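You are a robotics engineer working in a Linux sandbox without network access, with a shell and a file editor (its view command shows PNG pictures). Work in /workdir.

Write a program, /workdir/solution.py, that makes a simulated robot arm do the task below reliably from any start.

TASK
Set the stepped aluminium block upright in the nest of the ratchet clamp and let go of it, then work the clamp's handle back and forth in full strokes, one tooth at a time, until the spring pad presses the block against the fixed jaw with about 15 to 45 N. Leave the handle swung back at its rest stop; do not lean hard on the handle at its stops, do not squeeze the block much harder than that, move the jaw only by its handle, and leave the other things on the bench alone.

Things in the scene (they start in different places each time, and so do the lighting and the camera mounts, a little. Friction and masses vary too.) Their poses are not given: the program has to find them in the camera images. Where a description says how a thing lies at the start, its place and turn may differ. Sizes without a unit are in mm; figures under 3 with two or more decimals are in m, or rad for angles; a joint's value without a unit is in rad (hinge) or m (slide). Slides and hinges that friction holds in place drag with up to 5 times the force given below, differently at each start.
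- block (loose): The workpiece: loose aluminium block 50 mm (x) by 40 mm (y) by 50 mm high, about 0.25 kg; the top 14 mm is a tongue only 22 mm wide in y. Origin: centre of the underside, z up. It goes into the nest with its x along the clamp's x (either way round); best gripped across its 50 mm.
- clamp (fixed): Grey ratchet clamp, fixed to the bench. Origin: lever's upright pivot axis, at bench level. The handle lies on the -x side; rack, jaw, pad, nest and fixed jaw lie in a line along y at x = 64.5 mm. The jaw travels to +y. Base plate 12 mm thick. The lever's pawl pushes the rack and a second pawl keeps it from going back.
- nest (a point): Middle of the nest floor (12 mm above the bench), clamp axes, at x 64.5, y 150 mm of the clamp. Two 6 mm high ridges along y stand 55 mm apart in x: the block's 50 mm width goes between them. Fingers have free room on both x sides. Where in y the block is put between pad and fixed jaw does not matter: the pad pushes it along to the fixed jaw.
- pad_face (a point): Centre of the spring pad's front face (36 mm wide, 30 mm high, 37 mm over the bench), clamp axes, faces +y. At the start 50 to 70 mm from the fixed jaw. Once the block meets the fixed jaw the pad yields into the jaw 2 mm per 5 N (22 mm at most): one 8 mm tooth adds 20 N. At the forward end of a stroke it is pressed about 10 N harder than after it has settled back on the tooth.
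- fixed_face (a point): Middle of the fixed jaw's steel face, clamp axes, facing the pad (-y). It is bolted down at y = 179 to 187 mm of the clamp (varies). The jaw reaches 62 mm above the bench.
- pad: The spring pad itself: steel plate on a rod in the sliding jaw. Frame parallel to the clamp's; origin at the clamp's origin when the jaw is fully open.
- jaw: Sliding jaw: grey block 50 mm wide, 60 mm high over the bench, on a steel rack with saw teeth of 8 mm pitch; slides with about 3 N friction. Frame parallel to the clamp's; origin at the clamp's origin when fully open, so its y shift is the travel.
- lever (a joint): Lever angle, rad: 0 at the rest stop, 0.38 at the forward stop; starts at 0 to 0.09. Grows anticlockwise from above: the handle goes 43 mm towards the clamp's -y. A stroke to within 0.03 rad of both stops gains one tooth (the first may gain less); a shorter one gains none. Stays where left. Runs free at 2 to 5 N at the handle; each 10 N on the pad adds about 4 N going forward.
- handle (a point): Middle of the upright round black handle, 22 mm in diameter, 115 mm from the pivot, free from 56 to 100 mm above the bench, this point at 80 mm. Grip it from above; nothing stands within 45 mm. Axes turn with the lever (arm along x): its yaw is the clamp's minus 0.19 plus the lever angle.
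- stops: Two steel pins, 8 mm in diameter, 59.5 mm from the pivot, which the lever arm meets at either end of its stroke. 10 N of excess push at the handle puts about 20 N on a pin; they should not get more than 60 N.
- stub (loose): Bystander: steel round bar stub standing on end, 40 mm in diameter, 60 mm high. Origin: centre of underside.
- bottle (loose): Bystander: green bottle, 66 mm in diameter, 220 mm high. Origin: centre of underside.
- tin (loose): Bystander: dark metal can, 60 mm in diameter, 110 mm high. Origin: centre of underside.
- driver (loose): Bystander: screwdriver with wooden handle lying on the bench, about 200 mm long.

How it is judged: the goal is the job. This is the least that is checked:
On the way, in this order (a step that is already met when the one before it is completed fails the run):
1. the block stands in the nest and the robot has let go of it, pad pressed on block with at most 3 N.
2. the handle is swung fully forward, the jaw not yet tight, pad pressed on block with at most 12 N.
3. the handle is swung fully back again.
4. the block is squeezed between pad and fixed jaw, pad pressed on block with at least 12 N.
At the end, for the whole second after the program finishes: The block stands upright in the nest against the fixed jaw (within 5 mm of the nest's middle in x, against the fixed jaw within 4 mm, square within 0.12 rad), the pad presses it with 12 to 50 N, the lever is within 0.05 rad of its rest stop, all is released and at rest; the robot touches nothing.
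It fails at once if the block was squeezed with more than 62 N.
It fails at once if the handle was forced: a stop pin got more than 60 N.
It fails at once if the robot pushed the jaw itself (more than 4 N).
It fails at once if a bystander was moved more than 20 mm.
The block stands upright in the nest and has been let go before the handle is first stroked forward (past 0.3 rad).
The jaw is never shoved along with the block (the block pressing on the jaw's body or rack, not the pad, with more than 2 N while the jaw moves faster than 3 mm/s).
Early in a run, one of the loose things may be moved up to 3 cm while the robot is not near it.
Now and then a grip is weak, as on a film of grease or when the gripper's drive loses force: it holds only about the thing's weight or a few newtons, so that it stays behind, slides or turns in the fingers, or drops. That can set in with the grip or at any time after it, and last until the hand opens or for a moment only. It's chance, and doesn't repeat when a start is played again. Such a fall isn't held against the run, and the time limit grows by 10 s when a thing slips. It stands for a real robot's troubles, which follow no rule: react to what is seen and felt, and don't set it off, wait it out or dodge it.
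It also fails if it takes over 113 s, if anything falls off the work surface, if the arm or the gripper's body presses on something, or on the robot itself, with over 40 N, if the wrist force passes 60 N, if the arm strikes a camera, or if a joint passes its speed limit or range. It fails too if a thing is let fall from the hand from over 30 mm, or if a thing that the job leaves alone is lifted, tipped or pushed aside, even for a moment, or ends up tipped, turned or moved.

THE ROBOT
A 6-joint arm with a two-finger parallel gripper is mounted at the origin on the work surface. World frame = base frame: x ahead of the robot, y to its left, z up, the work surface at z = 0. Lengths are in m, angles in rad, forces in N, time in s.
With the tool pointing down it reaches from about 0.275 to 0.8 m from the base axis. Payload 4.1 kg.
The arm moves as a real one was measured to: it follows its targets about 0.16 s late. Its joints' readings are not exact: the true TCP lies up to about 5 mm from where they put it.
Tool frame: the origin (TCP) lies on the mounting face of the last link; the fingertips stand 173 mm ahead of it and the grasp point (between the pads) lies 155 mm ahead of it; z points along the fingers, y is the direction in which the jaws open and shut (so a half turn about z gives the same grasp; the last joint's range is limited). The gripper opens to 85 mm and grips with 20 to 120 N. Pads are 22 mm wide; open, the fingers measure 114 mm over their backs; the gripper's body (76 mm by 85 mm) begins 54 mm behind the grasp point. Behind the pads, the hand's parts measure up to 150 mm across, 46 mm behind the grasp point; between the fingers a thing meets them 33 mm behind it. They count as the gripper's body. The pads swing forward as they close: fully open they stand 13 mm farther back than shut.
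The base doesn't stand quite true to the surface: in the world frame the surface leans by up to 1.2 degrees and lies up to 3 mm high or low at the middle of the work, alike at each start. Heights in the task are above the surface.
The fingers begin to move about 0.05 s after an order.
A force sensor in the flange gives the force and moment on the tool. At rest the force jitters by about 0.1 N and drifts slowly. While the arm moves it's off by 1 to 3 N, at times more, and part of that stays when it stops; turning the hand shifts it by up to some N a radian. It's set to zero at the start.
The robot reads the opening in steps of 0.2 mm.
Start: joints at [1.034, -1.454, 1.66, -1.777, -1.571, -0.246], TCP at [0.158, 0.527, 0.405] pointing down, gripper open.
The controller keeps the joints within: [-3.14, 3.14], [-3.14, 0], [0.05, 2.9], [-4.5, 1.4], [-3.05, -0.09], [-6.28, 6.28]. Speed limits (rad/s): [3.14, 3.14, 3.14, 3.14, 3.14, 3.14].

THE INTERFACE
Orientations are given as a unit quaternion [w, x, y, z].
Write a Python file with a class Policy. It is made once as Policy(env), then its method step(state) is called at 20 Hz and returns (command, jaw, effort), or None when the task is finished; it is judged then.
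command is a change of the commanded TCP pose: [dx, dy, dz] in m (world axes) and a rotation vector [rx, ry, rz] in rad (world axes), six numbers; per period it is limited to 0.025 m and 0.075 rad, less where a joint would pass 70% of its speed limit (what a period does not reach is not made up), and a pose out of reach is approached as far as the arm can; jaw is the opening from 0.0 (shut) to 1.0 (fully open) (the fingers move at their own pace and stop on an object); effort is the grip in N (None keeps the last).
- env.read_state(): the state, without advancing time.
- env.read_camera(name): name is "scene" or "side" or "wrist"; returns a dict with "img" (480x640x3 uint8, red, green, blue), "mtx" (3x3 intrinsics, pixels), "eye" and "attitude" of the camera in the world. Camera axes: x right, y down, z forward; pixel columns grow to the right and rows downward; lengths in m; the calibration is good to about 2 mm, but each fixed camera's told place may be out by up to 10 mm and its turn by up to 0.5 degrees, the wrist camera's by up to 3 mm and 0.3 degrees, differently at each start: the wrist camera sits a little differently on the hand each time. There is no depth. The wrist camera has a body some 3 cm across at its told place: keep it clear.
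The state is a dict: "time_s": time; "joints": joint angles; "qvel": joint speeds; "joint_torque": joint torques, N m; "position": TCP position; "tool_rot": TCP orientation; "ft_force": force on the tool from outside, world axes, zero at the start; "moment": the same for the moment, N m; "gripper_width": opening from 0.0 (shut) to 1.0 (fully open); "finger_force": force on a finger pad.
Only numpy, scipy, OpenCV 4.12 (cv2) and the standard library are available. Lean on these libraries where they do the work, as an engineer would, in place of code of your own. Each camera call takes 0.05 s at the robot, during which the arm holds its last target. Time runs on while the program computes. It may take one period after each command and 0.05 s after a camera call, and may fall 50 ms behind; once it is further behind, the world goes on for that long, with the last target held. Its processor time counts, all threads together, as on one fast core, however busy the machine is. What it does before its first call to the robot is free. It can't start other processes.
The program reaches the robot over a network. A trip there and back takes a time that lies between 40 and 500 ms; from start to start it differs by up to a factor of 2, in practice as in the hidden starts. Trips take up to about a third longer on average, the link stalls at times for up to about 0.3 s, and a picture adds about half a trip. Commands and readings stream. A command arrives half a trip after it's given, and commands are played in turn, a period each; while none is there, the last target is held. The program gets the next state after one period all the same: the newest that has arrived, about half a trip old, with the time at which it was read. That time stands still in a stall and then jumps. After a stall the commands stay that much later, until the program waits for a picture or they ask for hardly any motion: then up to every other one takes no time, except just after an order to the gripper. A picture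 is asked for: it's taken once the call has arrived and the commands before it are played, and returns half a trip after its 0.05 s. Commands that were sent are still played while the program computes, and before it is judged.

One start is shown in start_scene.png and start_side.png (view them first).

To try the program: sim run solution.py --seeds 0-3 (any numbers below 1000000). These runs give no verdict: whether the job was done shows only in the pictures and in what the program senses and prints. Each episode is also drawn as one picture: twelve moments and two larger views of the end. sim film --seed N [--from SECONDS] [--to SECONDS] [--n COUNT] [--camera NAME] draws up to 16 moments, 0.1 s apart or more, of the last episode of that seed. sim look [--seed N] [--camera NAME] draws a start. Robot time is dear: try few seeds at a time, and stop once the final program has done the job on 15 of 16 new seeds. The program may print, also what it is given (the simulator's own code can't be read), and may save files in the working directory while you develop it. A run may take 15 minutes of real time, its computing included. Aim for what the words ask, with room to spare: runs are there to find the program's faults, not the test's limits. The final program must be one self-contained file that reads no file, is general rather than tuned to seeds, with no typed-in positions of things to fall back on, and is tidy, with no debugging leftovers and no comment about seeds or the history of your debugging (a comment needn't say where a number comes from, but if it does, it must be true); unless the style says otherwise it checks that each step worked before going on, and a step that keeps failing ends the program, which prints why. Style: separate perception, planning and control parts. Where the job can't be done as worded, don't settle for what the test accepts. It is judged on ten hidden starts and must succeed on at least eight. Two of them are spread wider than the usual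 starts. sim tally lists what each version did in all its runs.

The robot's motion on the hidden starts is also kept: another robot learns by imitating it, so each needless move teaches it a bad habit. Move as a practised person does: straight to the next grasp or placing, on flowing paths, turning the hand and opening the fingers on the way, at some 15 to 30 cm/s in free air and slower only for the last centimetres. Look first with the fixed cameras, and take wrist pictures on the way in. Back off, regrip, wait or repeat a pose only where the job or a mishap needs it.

```bash
cd /workdir; ls -la; sim --help; nproc; python3 -V
```

View /workdir/start_scene.png

View /workdir/start_side.png

```text
total 912
drwxr-xr-x  3 agent agent   4096 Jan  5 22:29 .
drwxr-xr-x 23 root  root    4096 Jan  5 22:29 ..
drwxr-xr-x  2 agent agent   4096 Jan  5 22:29 pics
-rw-r--r--  1 agent agent 436730 Jan  1  1970 start_scene.png
-rw-r--r--  1 agent agent 481487 Jan  1  1970 start_side.png
usage: sim [-h] {run,look,film,tally} ...

positional arguments:
  {run,look,film,tally}

options:
  -h, --help            show this help message and exit
4
Python 3.13.15
```

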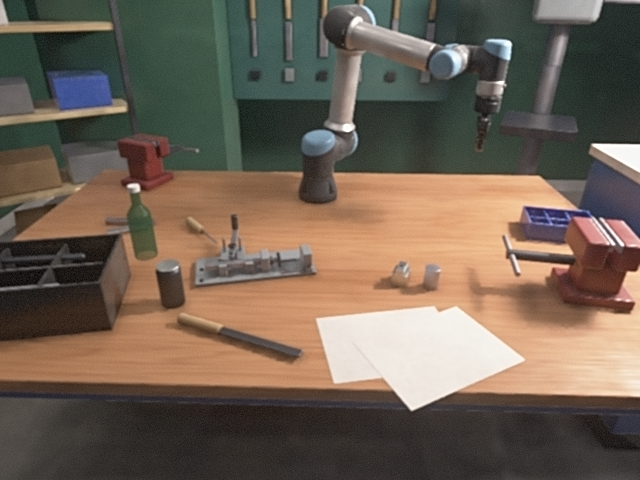

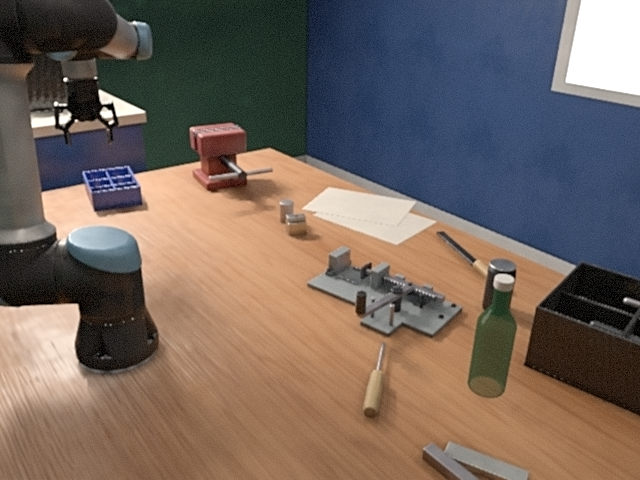

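```bash
cd /workdir; for c in run look film tally; do sim $c --help; done; ls pics; sim look --seed 1; sim look --seed 1 --camera wrist; python3 -c "import cv2,scipy,numpy;print(cv2.__version__,scipy.__version__,numpy.__version__)"; pip list 2>/dev/null
```

```text
usage: sim run [-h] [--seeds SEEDS] [--film] program

positional arguments:
  program

options:
  -h, --help     show this help message and exit
  --seeds SEEDS
  --film
usage: sim look [-h] [--seed SEED] [--camera CAMERA]

options:
  -h, --help       show this help message and exit
  --seed SEED
  --camera CAMERA
usage: sim film [-h] [--seed SEED] [--from START] [--to STOP] [--n N]
                [--camera CAMERA]

options:
  -h, --help       show this help message and exit
  --seed SEED
  --from START
  --to STOP
  --n N
  --camera CAMERA
usage: sim tally [-h] [program]

positional arguments:
  program

options:
  -h, --help  show this help message and exit
picture: /workdir/pics/look_1.png
picture: /workdir/pics/look_2.png
4.12.0 1.16.1 2.3.5
```

View /workdir/pics/look_1.png

View /workdir/pics/look_2.png

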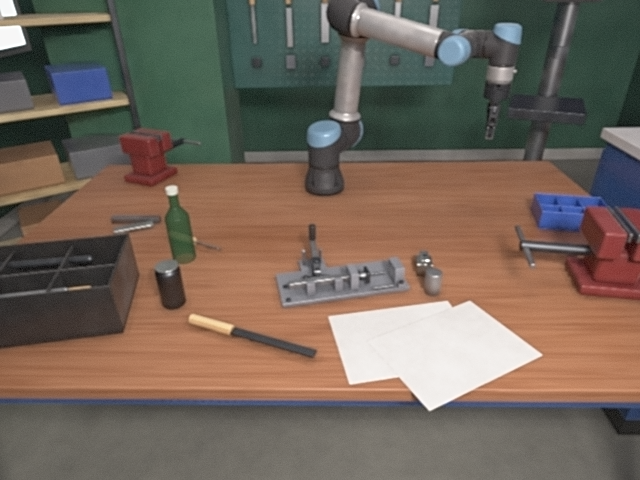

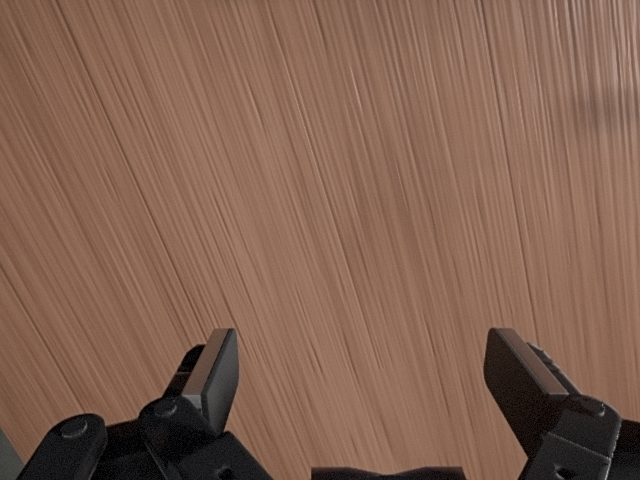

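```bash
cd /workdir; mkdir -p dev data; cat > dev/cap.py <<'E'
import pickle, time, os, numpy as np
class Policy:
    def __init__(s, env): s.env=env
    def step(s, st):
        d={'state':st}
        for n in ('scene','side','wrist'):
            d[n]=s.env.read_camera(n); print(n, s.env.read_state()['time_s'], np.round(d[n]['eye'],3), np.round(d[n]['attitude'],3), np.round(np.ravel(d[n]['mtx']),1))
        k=len([f for f in os.listdir('/workdir/data') if f.startswith('start')])
        if k==0: print(st, d['scene'].keys())
        pickle.dump(d,open('/workdir/data/start%d.pkl'%k,'wb'))
        return None
E
time sim run dev/cap.py --seeds 0; ls data; for i in 1 2 3; do sim run dev/cap.py --seeds $i; done
```

```text
seed 0: ran (2.16 s)
  peaks (forces smoothed over 0.04 s; joint_speed as a share of its limit): {'wrist_N': 0.02, 'joint_speed': 0.0}
  printed:
    scene 0.2 [ 1.606 -0.006  0.697] [-0.357  0.604  0.616 -0.358] [455.9   0.  314.1   0.  455.9 241.6   0.    0.    1. ]
    side 0.5 [-0.302 -0.968  0.68 ] [-0.496  0.797 -0.294  0.18 ] [585.7   0.  325.7   0.  585.7 239.9   0.    0.    1. ]
    wrist 0.7833 [0.167 0.609 0.375] [ 0.156  0.977 -0.143 -0.022] [427.5   0.  325.6   0.  427.5 243.8   0.    0.    1. ]
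    {'time_s': 0.0, 'joints': array([ 1.033896, -1.4535  ,  1.660008, -1.777296, -1.5708  , -0.246108]), 'qvel': array([ 5.06227581e-04, -2.46187051e-04, -1.23733882e-03,  6.46445293e-04,
           -7.48428803e-04, -5.36216414e-05]), 'joint_torque': array([ 3.80285578e-01, -2.80986835e+01, -2.26157818e+01, -2.50829743e+00,
            1.58514181e-02,  3.81431545e-03]), 'position': array([0.15767866, 0.52689314, 0.40470186]), 'tool_rot': array([ 3.29381678e-06,  8.02094563e-01,  5.97197046e-01, -3.13970672e-06]), 'ft_force': array([0., 0., 0.]), 'moment': array([-8.68557108e-05, -1.22208760e-03,  7.39253499e-04]), 'finger_force': 0.0, 'gripper_width': 0.9991803278688525} dict_keys(['img', 'mtx', 'eye', 'attitude'])
1 run
start0.pkl
seed 1: ran (2.09 s)
  peaks (forces smoothed over 0.04 s; joint_speed as a share of its limit): {'wrist_N': 0.02, 'joint_speed': 0.0}
  printed:
    scene 0.1833 [1.592 0.016 0.694] [-0.339  0.61   0.62  -0.359] [455.9   0.  314.1   0.  455.9 241.6   0.    0.    1. ]
    side 0.4583 [-0.285 -0.971  0.676] [-0.5    0.8   -0.281  0.178] [585.7   0.  325.7   0.  585.7 239.9   0.    0.    1. ]
    wrist 0.725 [0.167 0.609 0.375] [ 0.156  0.977 -0.143 -0.022] [427.5   0.  325.6   0.  427.5 243.8   0.    0.    1. ]
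1 run
seed 2: ran (2.02 s)
  peaks (forces smoothed over 0.04 s; joint_speed as a share of its limit): {'wrist_N': 0.02, 'joint_speed': 0.0}
  printed:
    scene 0.175 [1.578 0.023 0.687] [-0.357  0.598  0.622 -0.358] [455.9   0.  314.1   0.  455.9 241.6   0.    0.    1. ]
    side 0.4167 [-0.299 -0.957  0.685] [-0.502  0.798 -0.273  0.193] [585.7   0.  325.7   0.  585.7 239.9   0.    0.    1. ]
    wrist 0.6583 [0.167 0.609 0.375] [ 0.156  0.977 -0.143 -0.022] [427.5   0.  325.6   0.  427.5 243.8   0.    0.    1. ]
1 run
seed 3: ran (2.32 s)
  peaks (forces smoothed over 0.04 s; joint_speed as a share of its limit): {'wrist_N': 0.02, 'joint_speed': 0.0}
  printed:
    scene 0.2333 [1.596 0.024 0.688] [-0.35   0.597  0.62  -0.37 ] [455.9   0.  314.1   0.  455.9 241.6   0.    0.    1. ]
    side 0.5833 [-0.284 -0.953  0.675] [-0.494  0.806 -0.271  0.183] [585.7   0.  325.7   0.  585.7 239.9   0.    0.    1. ]
    wrist 0.9167 [0.167 0.609 0.375] [ 0.156  0.977 -0.143 -0.022] [427.5   0.  325.6   0.  427.5 243.8   0.    0.    1. ]
1 run

real	0m3.039s
user	0m0.023s
sys	0m0.004s
```

```bash
cd /workdir; for i in $(seq 4 15); do sim run dev/cap.py --seeds $i | head -1; done
cat > dev/common.py <<'E'
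import pickle, numpy as np, cv2
from scipy.spatial.transform import Rotation as Rot
def q2R(q): return Rot.from_quat(q,scalar_first=True).as_matrix()
def load(i): return pickle.load(open('/workdir/data/start%d.pkl'%i,'rb'))
def proj(c,P):
    p=(np.asarray(P)-c['eye'])@q2R(c['attitude']); p=p@np.array(c['mtx']).T
    return p[...,:2]/p[...,2:]
def ortho(c,z=0,x0=.2,x1=.9,y0=-.55,y1=.55,res=.002):
    X,Y=np.meshgrid(np.arange(x0,x1,res),np.arange(y0,y1,res),indexing='ij')
    uv=proj(c,np.dstack([X,Y,X*0+z])).astype(np.float32)
    return cv2.remap(c['img'],uv[...,0],uv[...,1],cv2.INTER_CUBIC)
def save(n,im): cv2.imwrite('/workdir/pics/'+n+'.png',im[...,::-1] if im.ndim==3 else im)
def grid(ims,n):
    ims=list(ims)
    while len(ims)%n: ims.append(ims[0]*0)
    return np.vstack([np.hstack(ims[i:i+n]) for i in range(0,len(ims),n)])
E
cd dev; python3 -c "
from common import *
save('a',grid([load(i)['scene']['img'][140:380,80:560] for i in range(16)],4))
save('b',grid([load(i)['side']['img'][140:440,120:600] for i in range(16)],4))
"
```

View /workdir/pics/a.png

View /workdir/pics/b.png

```text
seed 4: ran (2.53 s)
seed 5: ran (2.16 s)
seed 6: ran (2.02 s)
seed 7: ran (2.26 s)
seed 8: ran (2.19 s)
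seed 9: ran (2.1 s)
seed 10: ran (2.27 s)
seed 11: ran (2.17 s)
seed 12: ran (2.24 s)
seed 13: ran (2.07 s)
seed 14: ran (1.99 s)
seed 15: ran (2.18 s)
```

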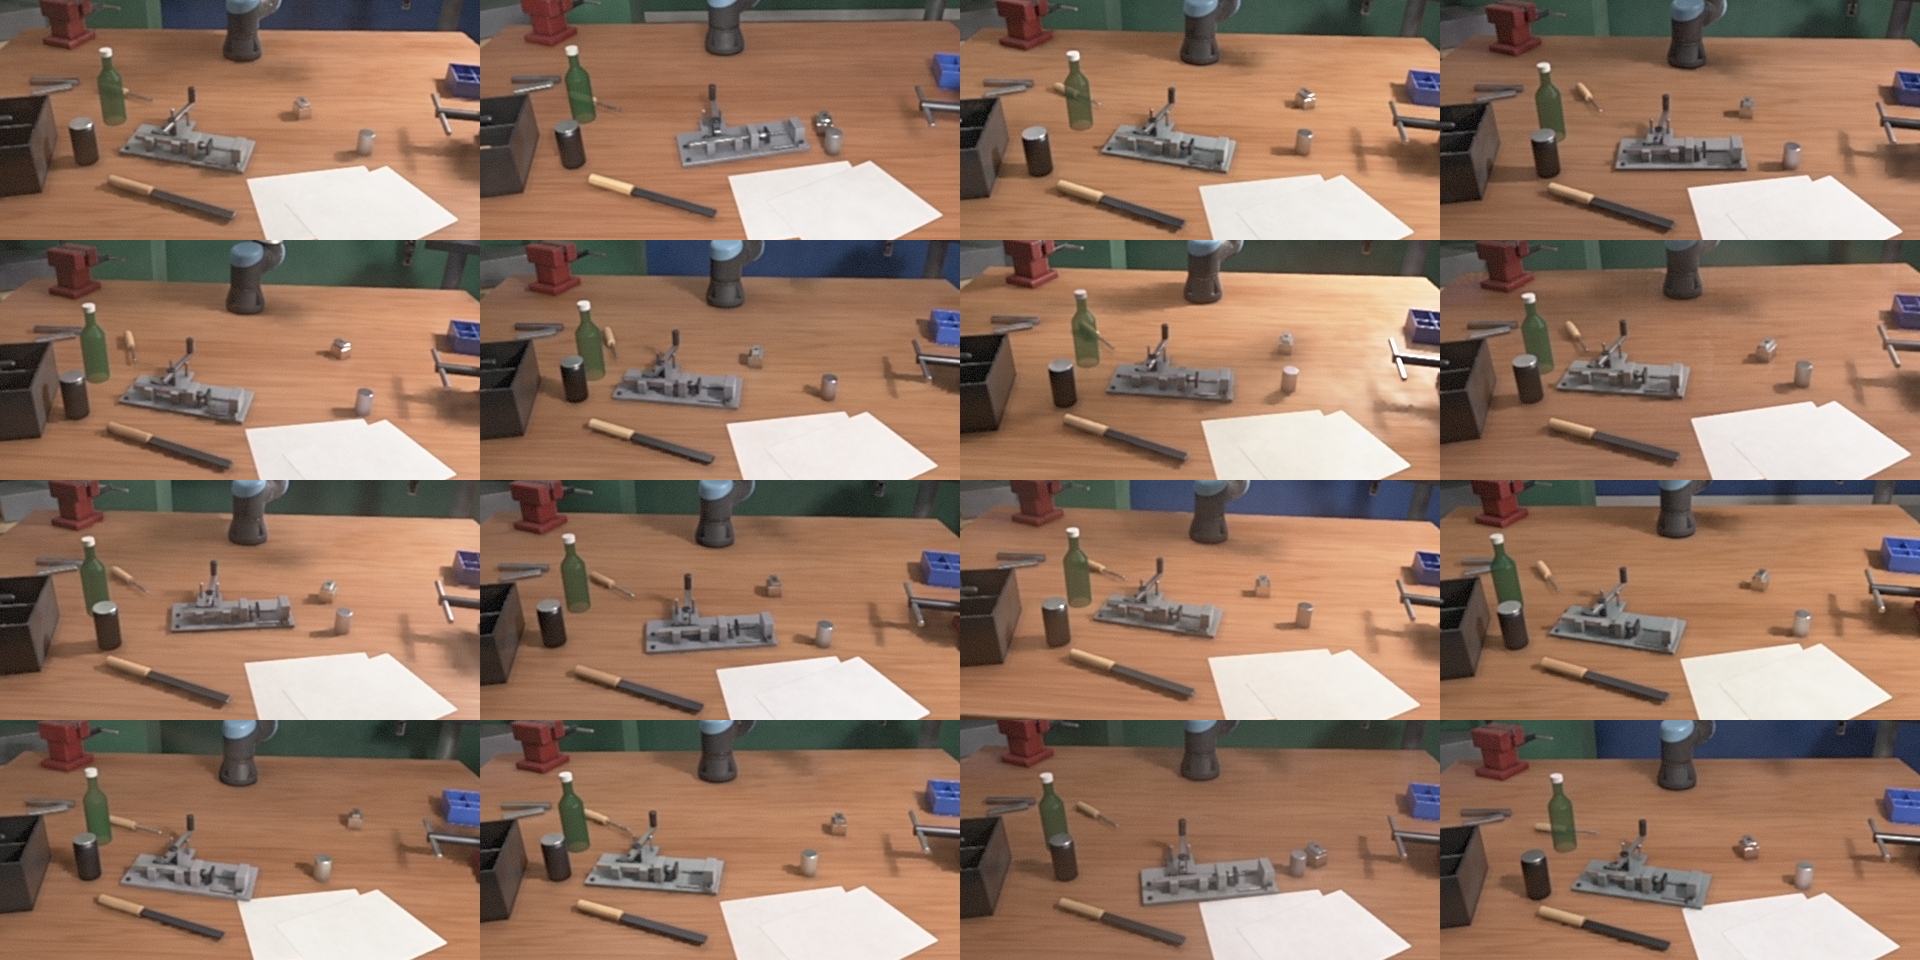

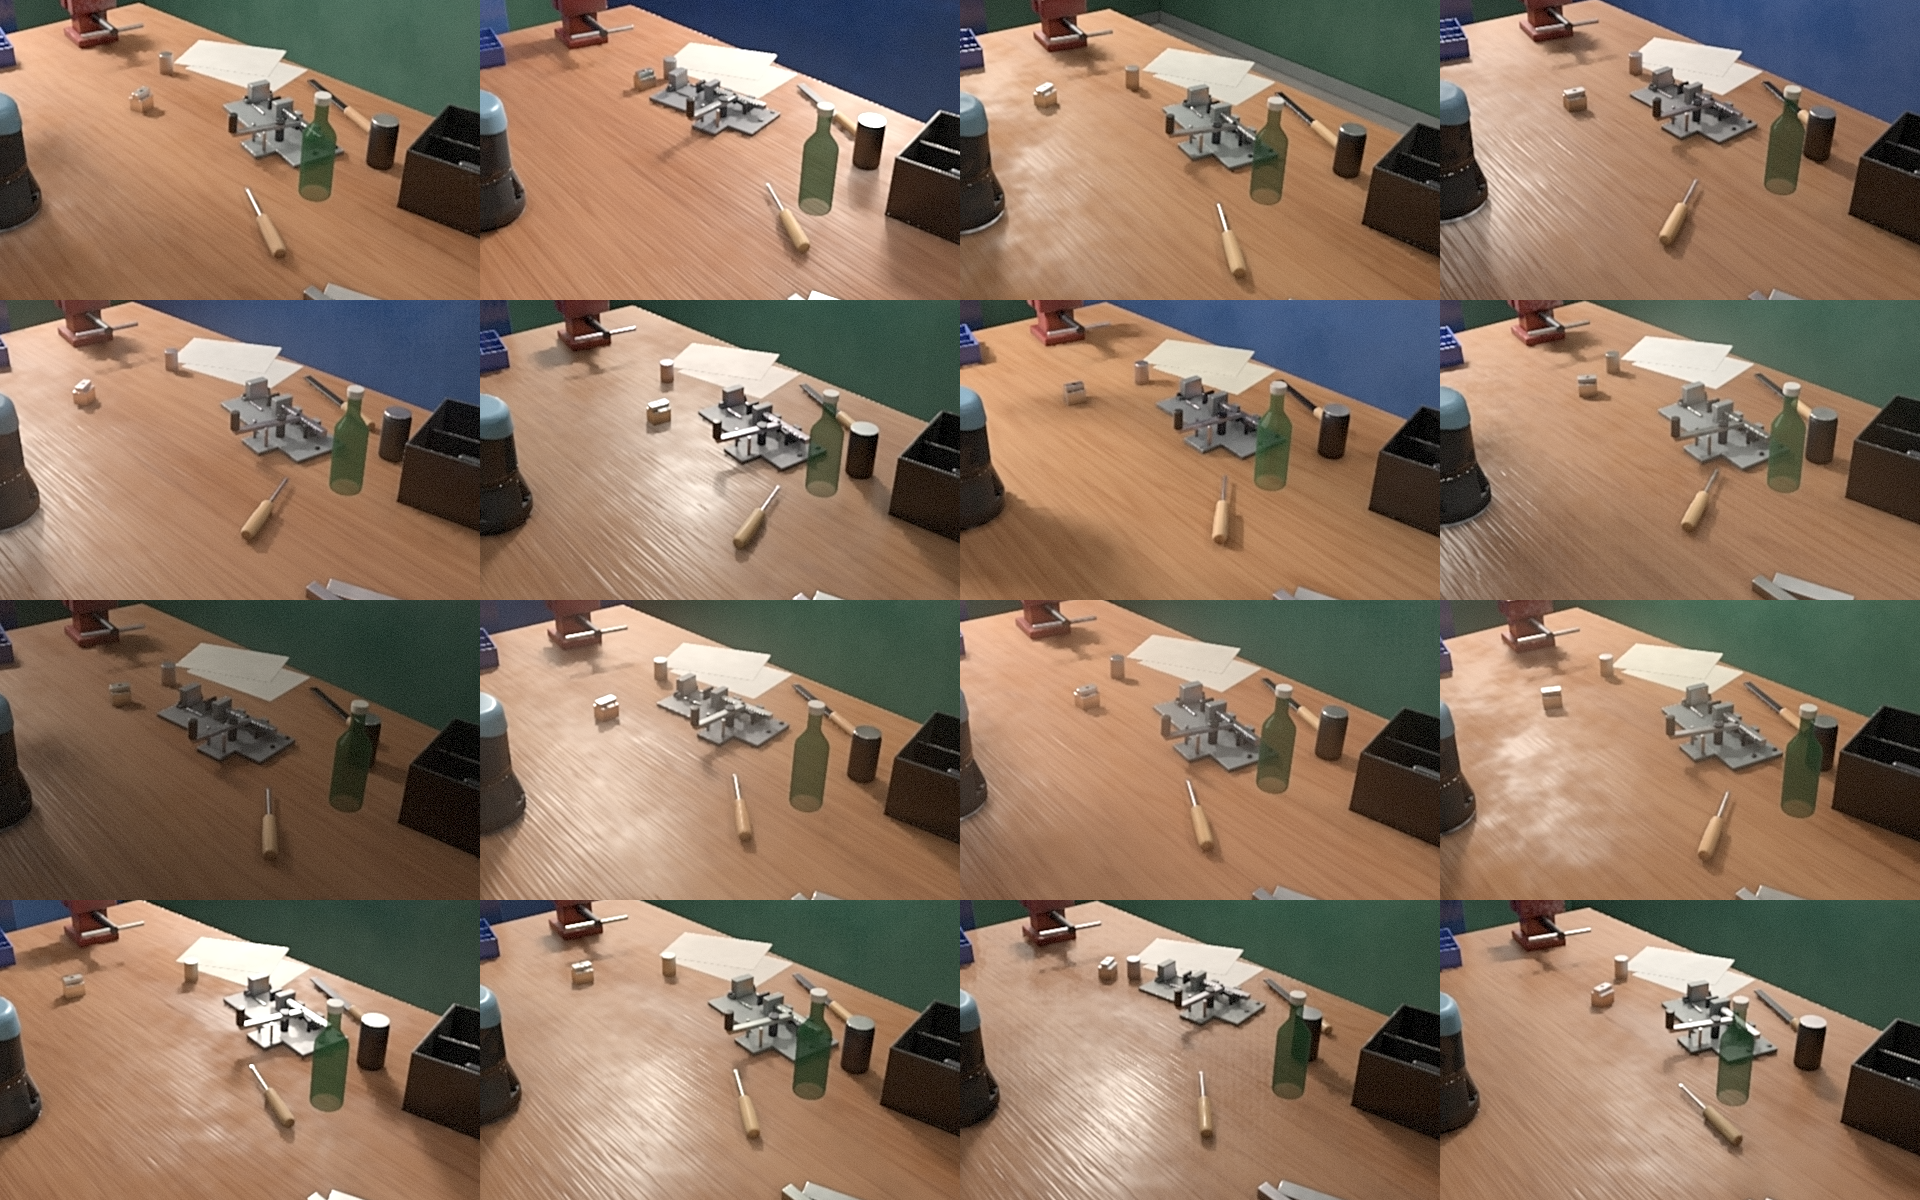

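```bash
cd /workdir/dev; python3 -c "
from common import *
ims=[]
for i in (0,1,14):
  for n in ('scene','side'):
    o=ortho(load(i)[n],0.012,res=.00125)
    for x in np.arange(.2,.9,.1): cv2.putText(o,'%.1f-'%x,(0,int((x-.2)/.00125)+4),0,.4,(255,255,255))
    for y in np.arange(-.5,.55,.1): cv2.putText(o,'|%.1f'%y,(int((y+.55)/.00125),12),0,.4,(255,255,255))
    ims.append(o)
save('a',grid(ims,2))
d=load(0);R=q2R(d['state']['tool_rot']);print(R,R.T@(d['wrist']['eye']-d['state']['position']),R.T@q2R(d['wrist']['attitude']))
d=load(5);R=q2R(d['state']['tool_rot']);print(R,R.T@(d['wrist']['eye']-d['state']['position']),R.T@q2R(d['wrist']['attitude']))
"
```

View /workdir/pics/a.png

```text
[[ 2.86711378e-01  9.58017007e-01 -1.10256809e-06]
 [ 9.58017007e-01 -2.86711378e-01 -9.03395221e-06]
 [-8.97079868e-06  1.53385790e-06 -1.00000000e+00]] [ 0.08122172 -0.01430111  0.02960975] [[ 1.46677762e-04 -9.50431900e-01 -3.10932762e-01]
 [ 9.99999661e-01 -1.12464477e-04  8.15506020e-04]
 [-8.10051826e-04 -3.10932776e-01  9.50431561e-01]]
[[ 2.86711378e-01  9.58017007e-01  1.11728297e-05]
 [ 9.58017007e-01 -2.86711378e-01  1.15892049e-05]
 [ 1.43060328e-05  7.38100401e-06 -1.00000000e+00]] [ 0.0812191  -0.01430153  0.02962018] [[ 1.46696638e-04 -9.50424662e-01 -3.10954885e-01]
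 [ 9.99999666e-01 -1.10646259e-04  8.09948756e-04]
 [-8.04201268e-04 -3.10954900e-01  9.50424328e-01]]
```

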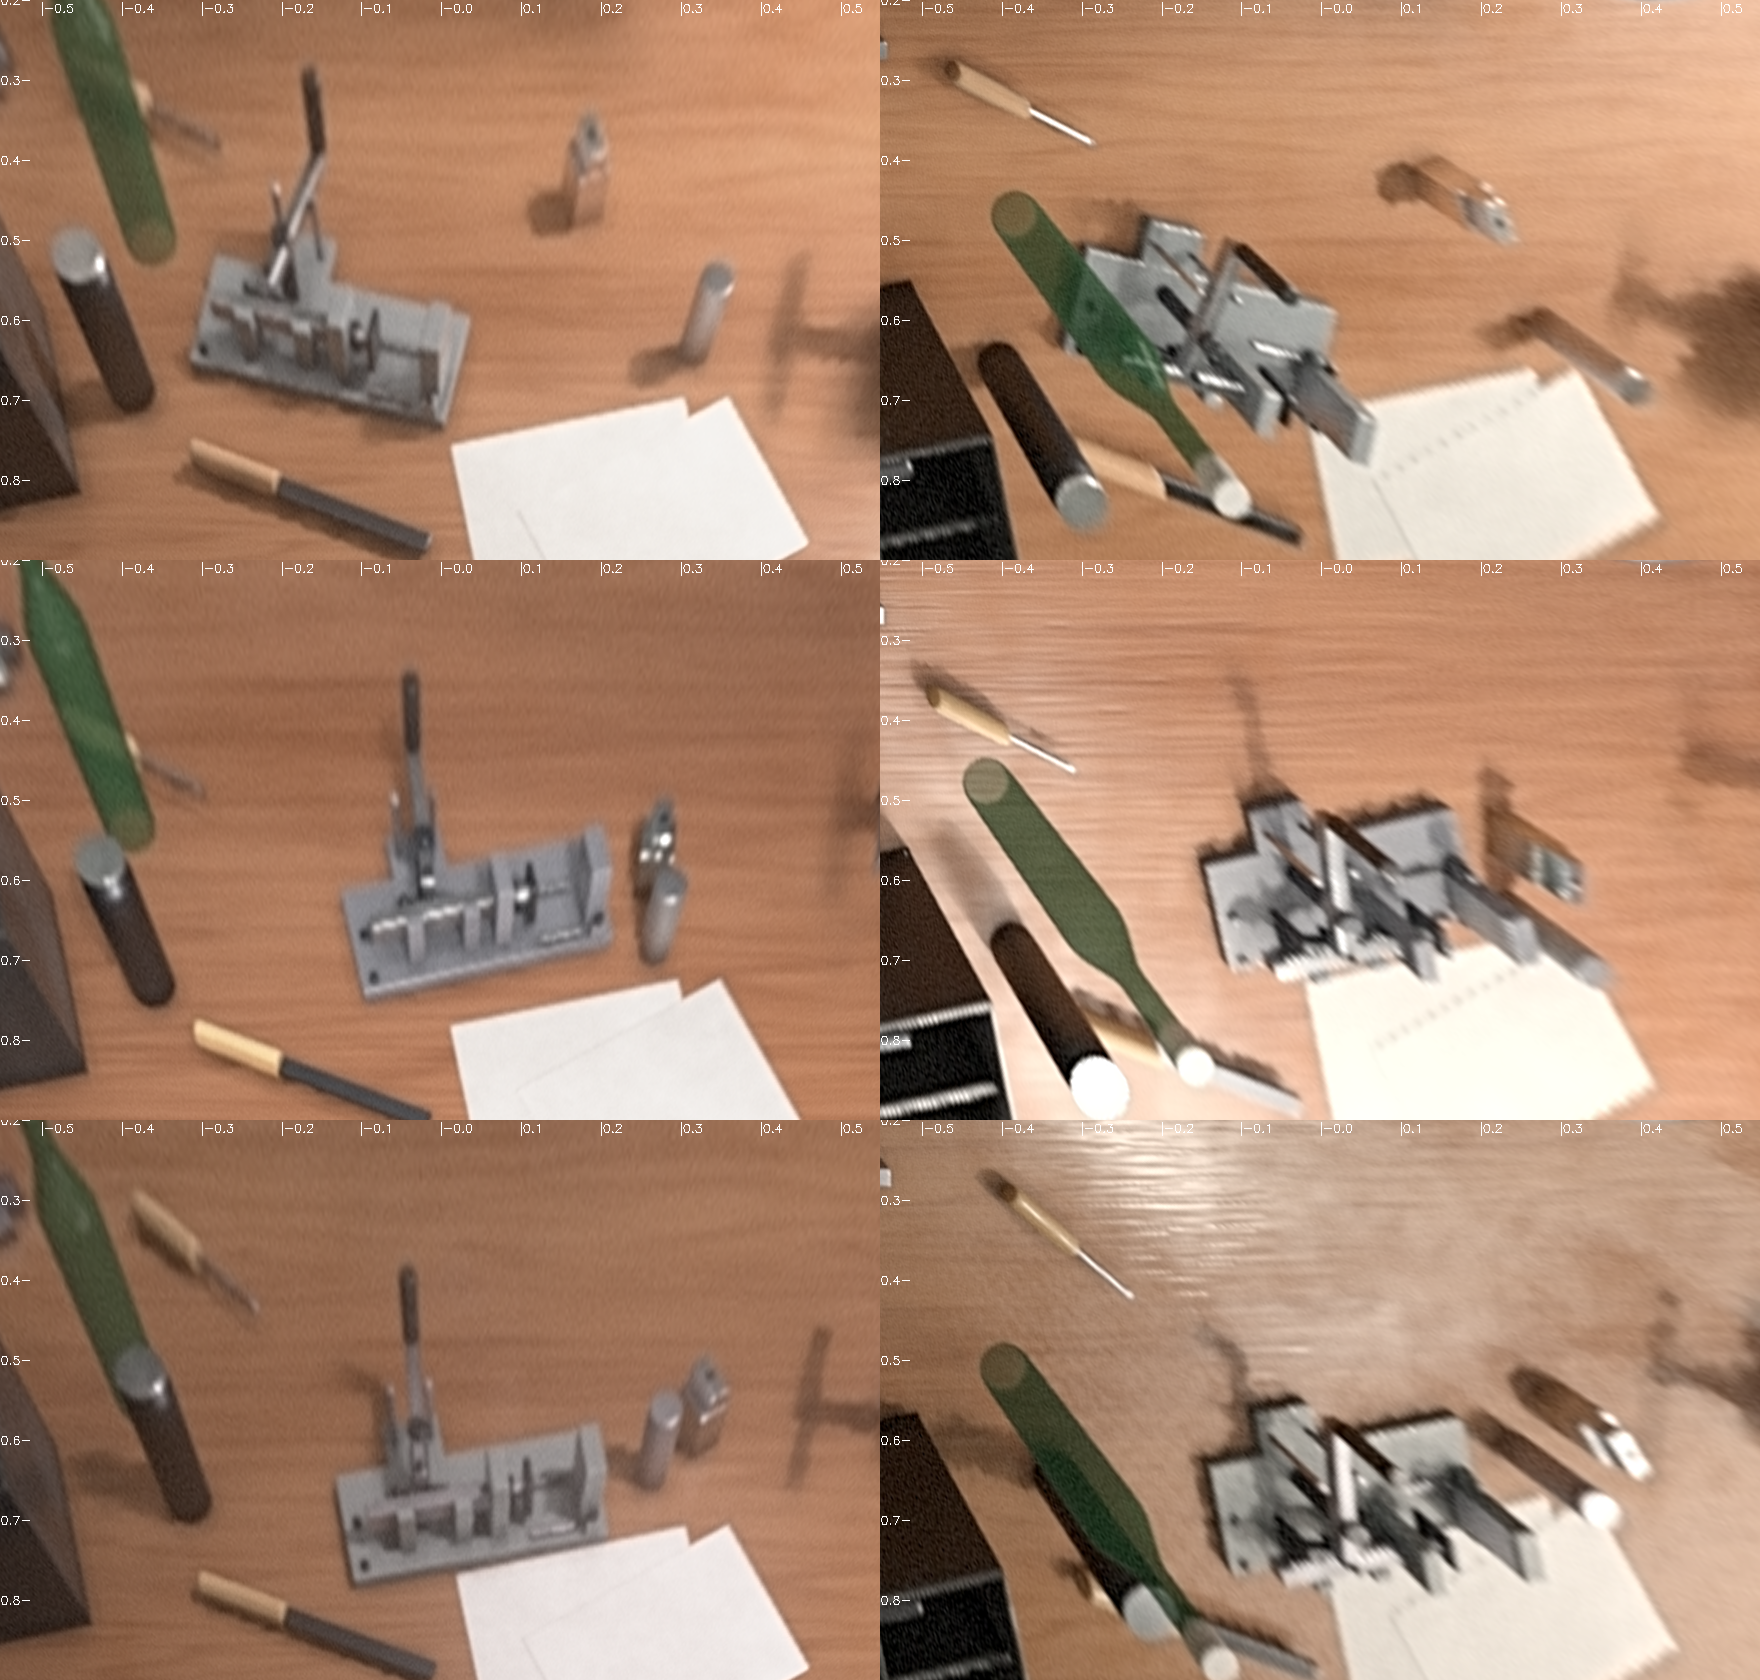

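```bash
cd /workdir; cat > dev/survey.py <<'E'
import pickle, numpy as np
from scipy.spatial.transform import Rotation as Rot
def down(y): return Rot.from_euler('z',y)*Rot.from_euler('x',np.pi)
class Policy:
    def __init__(s, env): s.env=env; s.g=s.run(); s.log=[]; s.jaw=1.
    def step(s, st):
        s.st=st
        r=next(s.g,None); s.log.append((st,s.p.copy(),s.R.as_quat(),s.jaw)); return r
    def move(s,p,y):
        p0,R0=s.p,s.R; p=np.array(p); rv=(down(y)*R0.inv()).as_rotvec()
        n=int(max(np.linalg.norm(p-p0)/.2,np.linalg.norm(rv)/.7,.6)*20)
        for i in range(1,n+1):
            t=i/n;u=t**3*(10-15*t+6*t*t); q=p0+u*(p-p0); R=Rot.from_rotvec(u*rv)*R0
            c=np.r_[q-s.p,(R*s.R.inv()).as_rotvec()]; s.p,s.R=q,R
            yield c,s.jaw,40
    def run(s):
        s.p=s.st['position'];s.R=Rot.from_quat(s.st['tool_rot'],scalar_first=True)
        pics=[]
        for p,y,j in [((.46,.18,.30),1.3,1),((.66,-.07,.30),1.33,1),((.63,-.19,.32),1.33,1),((.56,-.17,.42),-.24,1),((.61,-.08,.28),-.24,.59),((.62,-.22,.30),-.24,.26),((.49,-.16,.31),-.24,.6),((.6,-.15,.36),-1.5,1)]:
            s.jaw=j
            yield from s.move(p,y)
            a=s.env.read_camera('wrist')
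            for i in range(6): yield np.zeros(6),s.jaw,40
            c=s.env.read_camera('wrist'); c['state']=s.env.read_state(); c['early']=a; pics.append(c)
            print(np.round(1e3*(c['state']['position']-s.p),2),np.round(1e3*(np.array(a['eye'])-c['eye']),2))
        pickle.dump((pics,s.log),open('/workdir/data/survey.pkl','wb'))
E
sim run dev/survey.py --seeds 0; cd dev; python3 -c "
from common import *
p,l=pickle.load(open('../data/survey.pkl','rb'))
save('a',grid([c['img'] for c in p]+[p[0]['early']['img']],3))"
```

View /workdir/pics/a.png

```text
seed 0: ran (19.22 s)
  peaks (forces smoothed over 0.04 s; joint_speed as a share of its limit): {'wrist_N': 1.73, 'joint_speed': 0.44}
  printed:
    [-0. -0.  0.] [-1.56  1.85  0.52]
    [-0. -0.  0.] [-2.93  3.72 -0.03]
    [-0.  0.  0.] [ 5.11 18.13 -3.04]
    [ 0.  0. -0.] [ 0.51  0.74 -0.58]
    [-0.  0. -0.] [-3.22 -6.21  9.2 ]
    [-0.    0.    0.01] [-0.74 15.49 -2.16]
    [-0.  0.  0.] [14.7  -6.85 -0.38]
    [-0.    0.01  0.  ] [-0.05  0.18 -0.56]
seed 0 drawn, picture: /workdir/pics/film_17_0.png
1 run
```

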